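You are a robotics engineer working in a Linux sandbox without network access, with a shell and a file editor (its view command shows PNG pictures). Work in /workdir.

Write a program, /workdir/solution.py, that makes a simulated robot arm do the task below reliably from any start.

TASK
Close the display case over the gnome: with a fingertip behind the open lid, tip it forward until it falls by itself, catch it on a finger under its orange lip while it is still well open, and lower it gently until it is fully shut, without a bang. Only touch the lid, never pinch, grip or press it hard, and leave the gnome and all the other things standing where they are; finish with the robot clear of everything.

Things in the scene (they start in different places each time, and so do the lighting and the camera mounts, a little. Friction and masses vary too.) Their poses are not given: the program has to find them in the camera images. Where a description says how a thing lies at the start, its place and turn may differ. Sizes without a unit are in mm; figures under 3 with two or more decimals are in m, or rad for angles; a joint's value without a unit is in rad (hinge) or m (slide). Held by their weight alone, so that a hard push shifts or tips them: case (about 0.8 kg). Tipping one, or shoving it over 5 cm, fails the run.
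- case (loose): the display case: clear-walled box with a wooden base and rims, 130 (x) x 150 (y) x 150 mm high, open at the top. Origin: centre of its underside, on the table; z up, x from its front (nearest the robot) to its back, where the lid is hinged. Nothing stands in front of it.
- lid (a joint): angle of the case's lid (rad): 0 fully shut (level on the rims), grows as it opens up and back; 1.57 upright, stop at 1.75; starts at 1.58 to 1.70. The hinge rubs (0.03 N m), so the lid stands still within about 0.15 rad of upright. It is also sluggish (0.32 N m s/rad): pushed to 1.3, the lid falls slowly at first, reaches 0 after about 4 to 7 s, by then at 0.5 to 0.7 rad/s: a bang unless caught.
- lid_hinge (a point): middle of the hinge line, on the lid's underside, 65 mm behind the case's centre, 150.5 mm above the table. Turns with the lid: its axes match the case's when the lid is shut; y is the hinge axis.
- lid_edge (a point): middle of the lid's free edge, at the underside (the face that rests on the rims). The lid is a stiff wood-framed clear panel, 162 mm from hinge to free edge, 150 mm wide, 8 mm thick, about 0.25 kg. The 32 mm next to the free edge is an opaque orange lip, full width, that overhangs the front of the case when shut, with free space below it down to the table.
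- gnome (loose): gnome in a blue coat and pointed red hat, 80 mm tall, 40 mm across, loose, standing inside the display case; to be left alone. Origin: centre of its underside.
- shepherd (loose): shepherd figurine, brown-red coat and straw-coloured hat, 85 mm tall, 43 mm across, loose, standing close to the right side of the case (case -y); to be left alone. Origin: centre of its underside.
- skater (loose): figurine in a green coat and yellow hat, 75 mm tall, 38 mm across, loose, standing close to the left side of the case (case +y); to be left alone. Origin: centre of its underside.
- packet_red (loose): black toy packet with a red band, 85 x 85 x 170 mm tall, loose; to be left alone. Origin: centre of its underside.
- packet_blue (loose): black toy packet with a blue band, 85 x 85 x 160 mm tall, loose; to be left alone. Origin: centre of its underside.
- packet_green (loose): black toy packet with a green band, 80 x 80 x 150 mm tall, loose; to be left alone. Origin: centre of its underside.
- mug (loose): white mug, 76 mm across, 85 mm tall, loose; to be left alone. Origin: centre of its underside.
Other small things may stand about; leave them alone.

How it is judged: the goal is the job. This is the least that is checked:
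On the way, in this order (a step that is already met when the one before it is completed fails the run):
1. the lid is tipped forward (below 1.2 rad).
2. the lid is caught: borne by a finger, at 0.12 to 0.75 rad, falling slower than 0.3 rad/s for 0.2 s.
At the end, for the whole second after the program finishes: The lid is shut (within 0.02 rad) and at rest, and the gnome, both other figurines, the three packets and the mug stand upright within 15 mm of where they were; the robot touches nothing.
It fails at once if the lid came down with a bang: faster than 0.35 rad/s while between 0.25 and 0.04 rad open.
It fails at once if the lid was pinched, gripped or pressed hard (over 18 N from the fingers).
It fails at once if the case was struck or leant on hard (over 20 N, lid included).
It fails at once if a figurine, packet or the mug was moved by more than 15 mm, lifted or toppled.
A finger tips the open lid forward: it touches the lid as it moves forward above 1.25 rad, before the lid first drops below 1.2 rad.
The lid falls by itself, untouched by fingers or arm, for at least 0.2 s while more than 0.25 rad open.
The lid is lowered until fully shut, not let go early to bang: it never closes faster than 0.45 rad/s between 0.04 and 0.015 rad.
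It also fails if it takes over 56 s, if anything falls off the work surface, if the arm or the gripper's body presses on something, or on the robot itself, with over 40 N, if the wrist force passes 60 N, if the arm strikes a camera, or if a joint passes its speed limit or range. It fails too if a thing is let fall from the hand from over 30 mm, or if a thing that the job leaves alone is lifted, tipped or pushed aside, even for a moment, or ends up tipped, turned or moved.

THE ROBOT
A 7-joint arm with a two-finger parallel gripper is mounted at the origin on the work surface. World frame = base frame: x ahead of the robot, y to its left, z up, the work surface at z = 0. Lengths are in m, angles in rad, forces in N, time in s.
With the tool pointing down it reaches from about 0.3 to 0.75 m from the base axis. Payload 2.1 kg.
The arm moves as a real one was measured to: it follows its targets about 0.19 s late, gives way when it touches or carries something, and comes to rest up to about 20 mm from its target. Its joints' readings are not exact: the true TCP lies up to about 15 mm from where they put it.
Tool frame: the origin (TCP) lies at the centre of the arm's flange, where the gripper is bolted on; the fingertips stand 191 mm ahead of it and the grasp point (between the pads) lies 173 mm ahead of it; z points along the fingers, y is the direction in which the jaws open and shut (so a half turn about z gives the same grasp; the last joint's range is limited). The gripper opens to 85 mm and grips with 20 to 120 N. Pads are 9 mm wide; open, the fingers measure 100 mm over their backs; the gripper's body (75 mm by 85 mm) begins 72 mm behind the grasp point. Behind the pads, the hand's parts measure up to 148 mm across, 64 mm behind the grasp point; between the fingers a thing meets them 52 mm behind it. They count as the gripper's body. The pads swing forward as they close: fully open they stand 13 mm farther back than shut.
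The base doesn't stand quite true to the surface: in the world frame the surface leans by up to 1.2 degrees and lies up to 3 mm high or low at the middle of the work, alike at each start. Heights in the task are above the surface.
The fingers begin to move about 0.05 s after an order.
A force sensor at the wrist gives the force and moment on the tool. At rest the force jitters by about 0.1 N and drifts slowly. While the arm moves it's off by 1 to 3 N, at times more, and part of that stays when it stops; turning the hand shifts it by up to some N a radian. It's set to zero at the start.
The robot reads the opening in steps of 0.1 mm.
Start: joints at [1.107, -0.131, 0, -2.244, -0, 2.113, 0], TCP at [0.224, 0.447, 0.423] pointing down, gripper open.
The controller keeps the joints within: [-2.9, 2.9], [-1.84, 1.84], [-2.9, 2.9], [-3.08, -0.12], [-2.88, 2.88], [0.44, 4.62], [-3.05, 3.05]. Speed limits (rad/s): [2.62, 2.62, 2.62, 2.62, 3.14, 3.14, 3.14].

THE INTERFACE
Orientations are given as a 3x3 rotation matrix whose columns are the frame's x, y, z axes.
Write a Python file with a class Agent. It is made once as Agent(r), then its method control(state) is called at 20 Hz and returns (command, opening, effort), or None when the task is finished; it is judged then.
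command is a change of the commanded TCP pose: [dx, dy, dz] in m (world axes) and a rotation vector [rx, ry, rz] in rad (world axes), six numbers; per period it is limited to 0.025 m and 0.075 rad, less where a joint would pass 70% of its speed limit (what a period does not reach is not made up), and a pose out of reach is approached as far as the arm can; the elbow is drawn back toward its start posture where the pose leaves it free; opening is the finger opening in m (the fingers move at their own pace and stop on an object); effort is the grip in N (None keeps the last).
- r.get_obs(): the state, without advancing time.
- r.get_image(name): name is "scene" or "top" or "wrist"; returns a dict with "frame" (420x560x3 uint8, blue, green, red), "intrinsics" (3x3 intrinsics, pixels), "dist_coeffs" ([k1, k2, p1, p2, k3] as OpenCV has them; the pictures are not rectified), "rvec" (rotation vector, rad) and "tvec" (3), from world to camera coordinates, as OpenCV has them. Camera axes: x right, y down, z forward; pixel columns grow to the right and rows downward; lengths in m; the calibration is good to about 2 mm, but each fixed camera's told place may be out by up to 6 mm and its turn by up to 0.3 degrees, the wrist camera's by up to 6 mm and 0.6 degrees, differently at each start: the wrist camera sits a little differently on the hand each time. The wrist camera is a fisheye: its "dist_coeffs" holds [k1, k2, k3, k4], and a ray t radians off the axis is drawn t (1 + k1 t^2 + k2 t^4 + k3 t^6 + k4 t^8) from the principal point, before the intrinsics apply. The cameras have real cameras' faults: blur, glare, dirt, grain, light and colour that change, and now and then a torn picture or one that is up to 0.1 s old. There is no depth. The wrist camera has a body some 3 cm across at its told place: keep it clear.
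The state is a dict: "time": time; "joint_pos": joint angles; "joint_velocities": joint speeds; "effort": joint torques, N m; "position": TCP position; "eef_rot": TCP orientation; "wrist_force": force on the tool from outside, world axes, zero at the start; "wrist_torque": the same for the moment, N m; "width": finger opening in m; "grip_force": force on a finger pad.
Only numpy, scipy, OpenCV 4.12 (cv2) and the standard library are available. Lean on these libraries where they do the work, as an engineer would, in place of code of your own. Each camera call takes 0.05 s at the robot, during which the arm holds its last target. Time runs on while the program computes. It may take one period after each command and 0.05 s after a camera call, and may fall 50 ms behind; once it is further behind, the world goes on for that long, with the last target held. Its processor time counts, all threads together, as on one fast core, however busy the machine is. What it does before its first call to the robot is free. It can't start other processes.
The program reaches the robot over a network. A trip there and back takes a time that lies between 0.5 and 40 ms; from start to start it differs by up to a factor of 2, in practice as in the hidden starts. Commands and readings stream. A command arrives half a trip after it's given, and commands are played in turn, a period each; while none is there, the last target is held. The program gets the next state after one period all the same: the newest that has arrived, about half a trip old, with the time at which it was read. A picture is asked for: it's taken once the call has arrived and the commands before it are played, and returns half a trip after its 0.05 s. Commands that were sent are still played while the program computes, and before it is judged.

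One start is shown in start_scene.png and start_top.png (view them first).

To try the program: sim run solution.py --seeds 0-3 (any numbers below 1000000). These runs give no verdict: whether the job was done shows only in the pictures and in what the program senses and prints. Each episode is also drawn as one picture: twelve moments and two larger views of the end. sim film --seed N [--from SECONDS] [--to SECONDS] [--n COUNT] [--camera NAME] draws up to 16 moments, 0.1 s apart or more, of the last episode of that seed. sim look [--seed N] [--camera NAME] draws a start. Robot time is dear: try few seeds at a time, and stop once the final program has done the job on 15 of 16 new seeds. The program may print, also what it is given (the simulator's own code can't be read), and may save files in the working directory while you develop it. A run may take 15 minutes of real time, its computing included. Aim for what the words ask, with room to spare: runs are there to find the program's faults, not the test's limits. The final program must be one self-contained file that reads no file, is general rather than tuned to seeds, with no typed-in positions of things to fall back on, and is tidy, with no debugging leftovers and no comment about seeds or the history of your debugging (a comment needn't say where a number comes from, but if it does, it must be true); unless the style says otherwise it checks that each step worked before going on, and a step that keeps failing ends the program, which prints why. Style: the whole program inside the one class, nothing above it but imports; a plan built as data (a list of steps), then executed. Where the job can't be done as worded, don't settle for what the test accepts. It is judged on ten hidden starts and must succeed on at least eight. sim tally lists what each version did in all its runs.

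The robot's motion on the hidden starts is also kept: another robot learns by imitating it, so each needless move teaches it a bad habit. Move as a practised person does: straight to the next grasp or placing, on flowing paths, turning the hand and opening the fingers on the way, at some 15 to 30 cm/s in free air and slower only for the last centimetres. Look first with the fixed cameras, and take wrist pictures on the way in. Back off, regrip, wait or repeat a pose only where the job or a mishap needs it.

View /workdir/start_scene.png

View /workdir/start_top.png

```bash
cd /workdir; ls -la; sim --help; sim run --help; sim look --help; sim film --help; nproc; python3 -V
```

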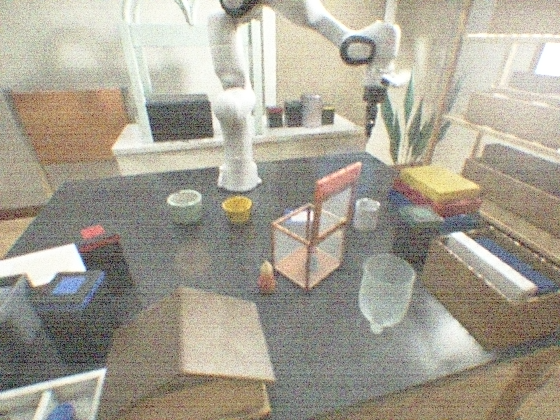

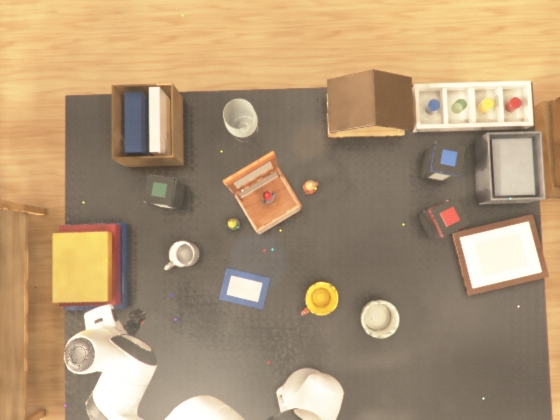

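```text
total 820
drwxr-xr-x  3 agent agent   4096 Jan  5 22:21 .
drwxr-xr-x 23 root  root    4096 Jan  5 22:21 ..
drwxr-xr-x  2 agent agent   4096 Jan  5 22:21 pics
-rw-r--r--  1 agent agent 548336 Jan  1  1970 start_scene.png
-rw-r--r--  1 agent agent 278197 Jan  1  1970 start_top.png
usage: sim [-h] {run,look,film,tally} ...

positional arguments:
  {run,look,film,tally}

options:
  -h, --help            show this help message and exit
usage: sim run [-h] [--seeds SEEDS] [--film] program

positional arguments:
  program

options:
  -h, --help     show this help message and exit
  --seeds SEEDS
  --film
usage: sim look [-h] [--seed SEED] [--camera CAMERA]

options:
  -h, --help       show this help message and exit
  --seed SEED
  --camera CAMERA
usage: sim film [-h] [--seed SEED] [--from START] [--to STOP] [--n N]
                [--camera CAMERA]

options:
  -h, --help       show this help message and exit
  --seed SEED
  --from START
  --to STOP
  --n N
  --camera CAMERA
4
Python 3.13.15
```

```bash
cd /workdir; for s in 1 2 3 4 5 6; do sim look --seed $s --camera top; sim look --seed $s --camera scene; done; sim look --seed 1 --camera wrist; ls pics; sim tally; python3 -c "import matplotlib"; pip list 2>/dev/null
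```

```text
picture: /workdir/pics/look_1.png
picture: /workdir/pics/look_2.png
picture: /workdir/pics/look_3.png
picture: /workdir/pics/look_4.png
picture: /workdir/pics/look_5.png
picture: /workdir/pics/look_6.png
picture: /workdir/pics/look_7.png
picture: /workdir/pics/look_8.png
picture: /workdir/pics/look_9.png
picture: /workdir/pics/look_10.png
picture: /workdir/pics/look_11.png
picture: /workdir/pics/look_12.png
picture: /workdir/pics/look_13.png
look_1.png
look_10.png
look_11.png
look_12.png
look_13.png
look_2.png
look_3.png
look_4.png
look_5.png
look_6.png
look_7.png
look_8.png
look_9.png
no runs yet
Traceback (most recent call last):
  File "<string>", line 1, in <module>
    import matplotlib
ModuleNotFoundError: No module named 'matplotlib'
```

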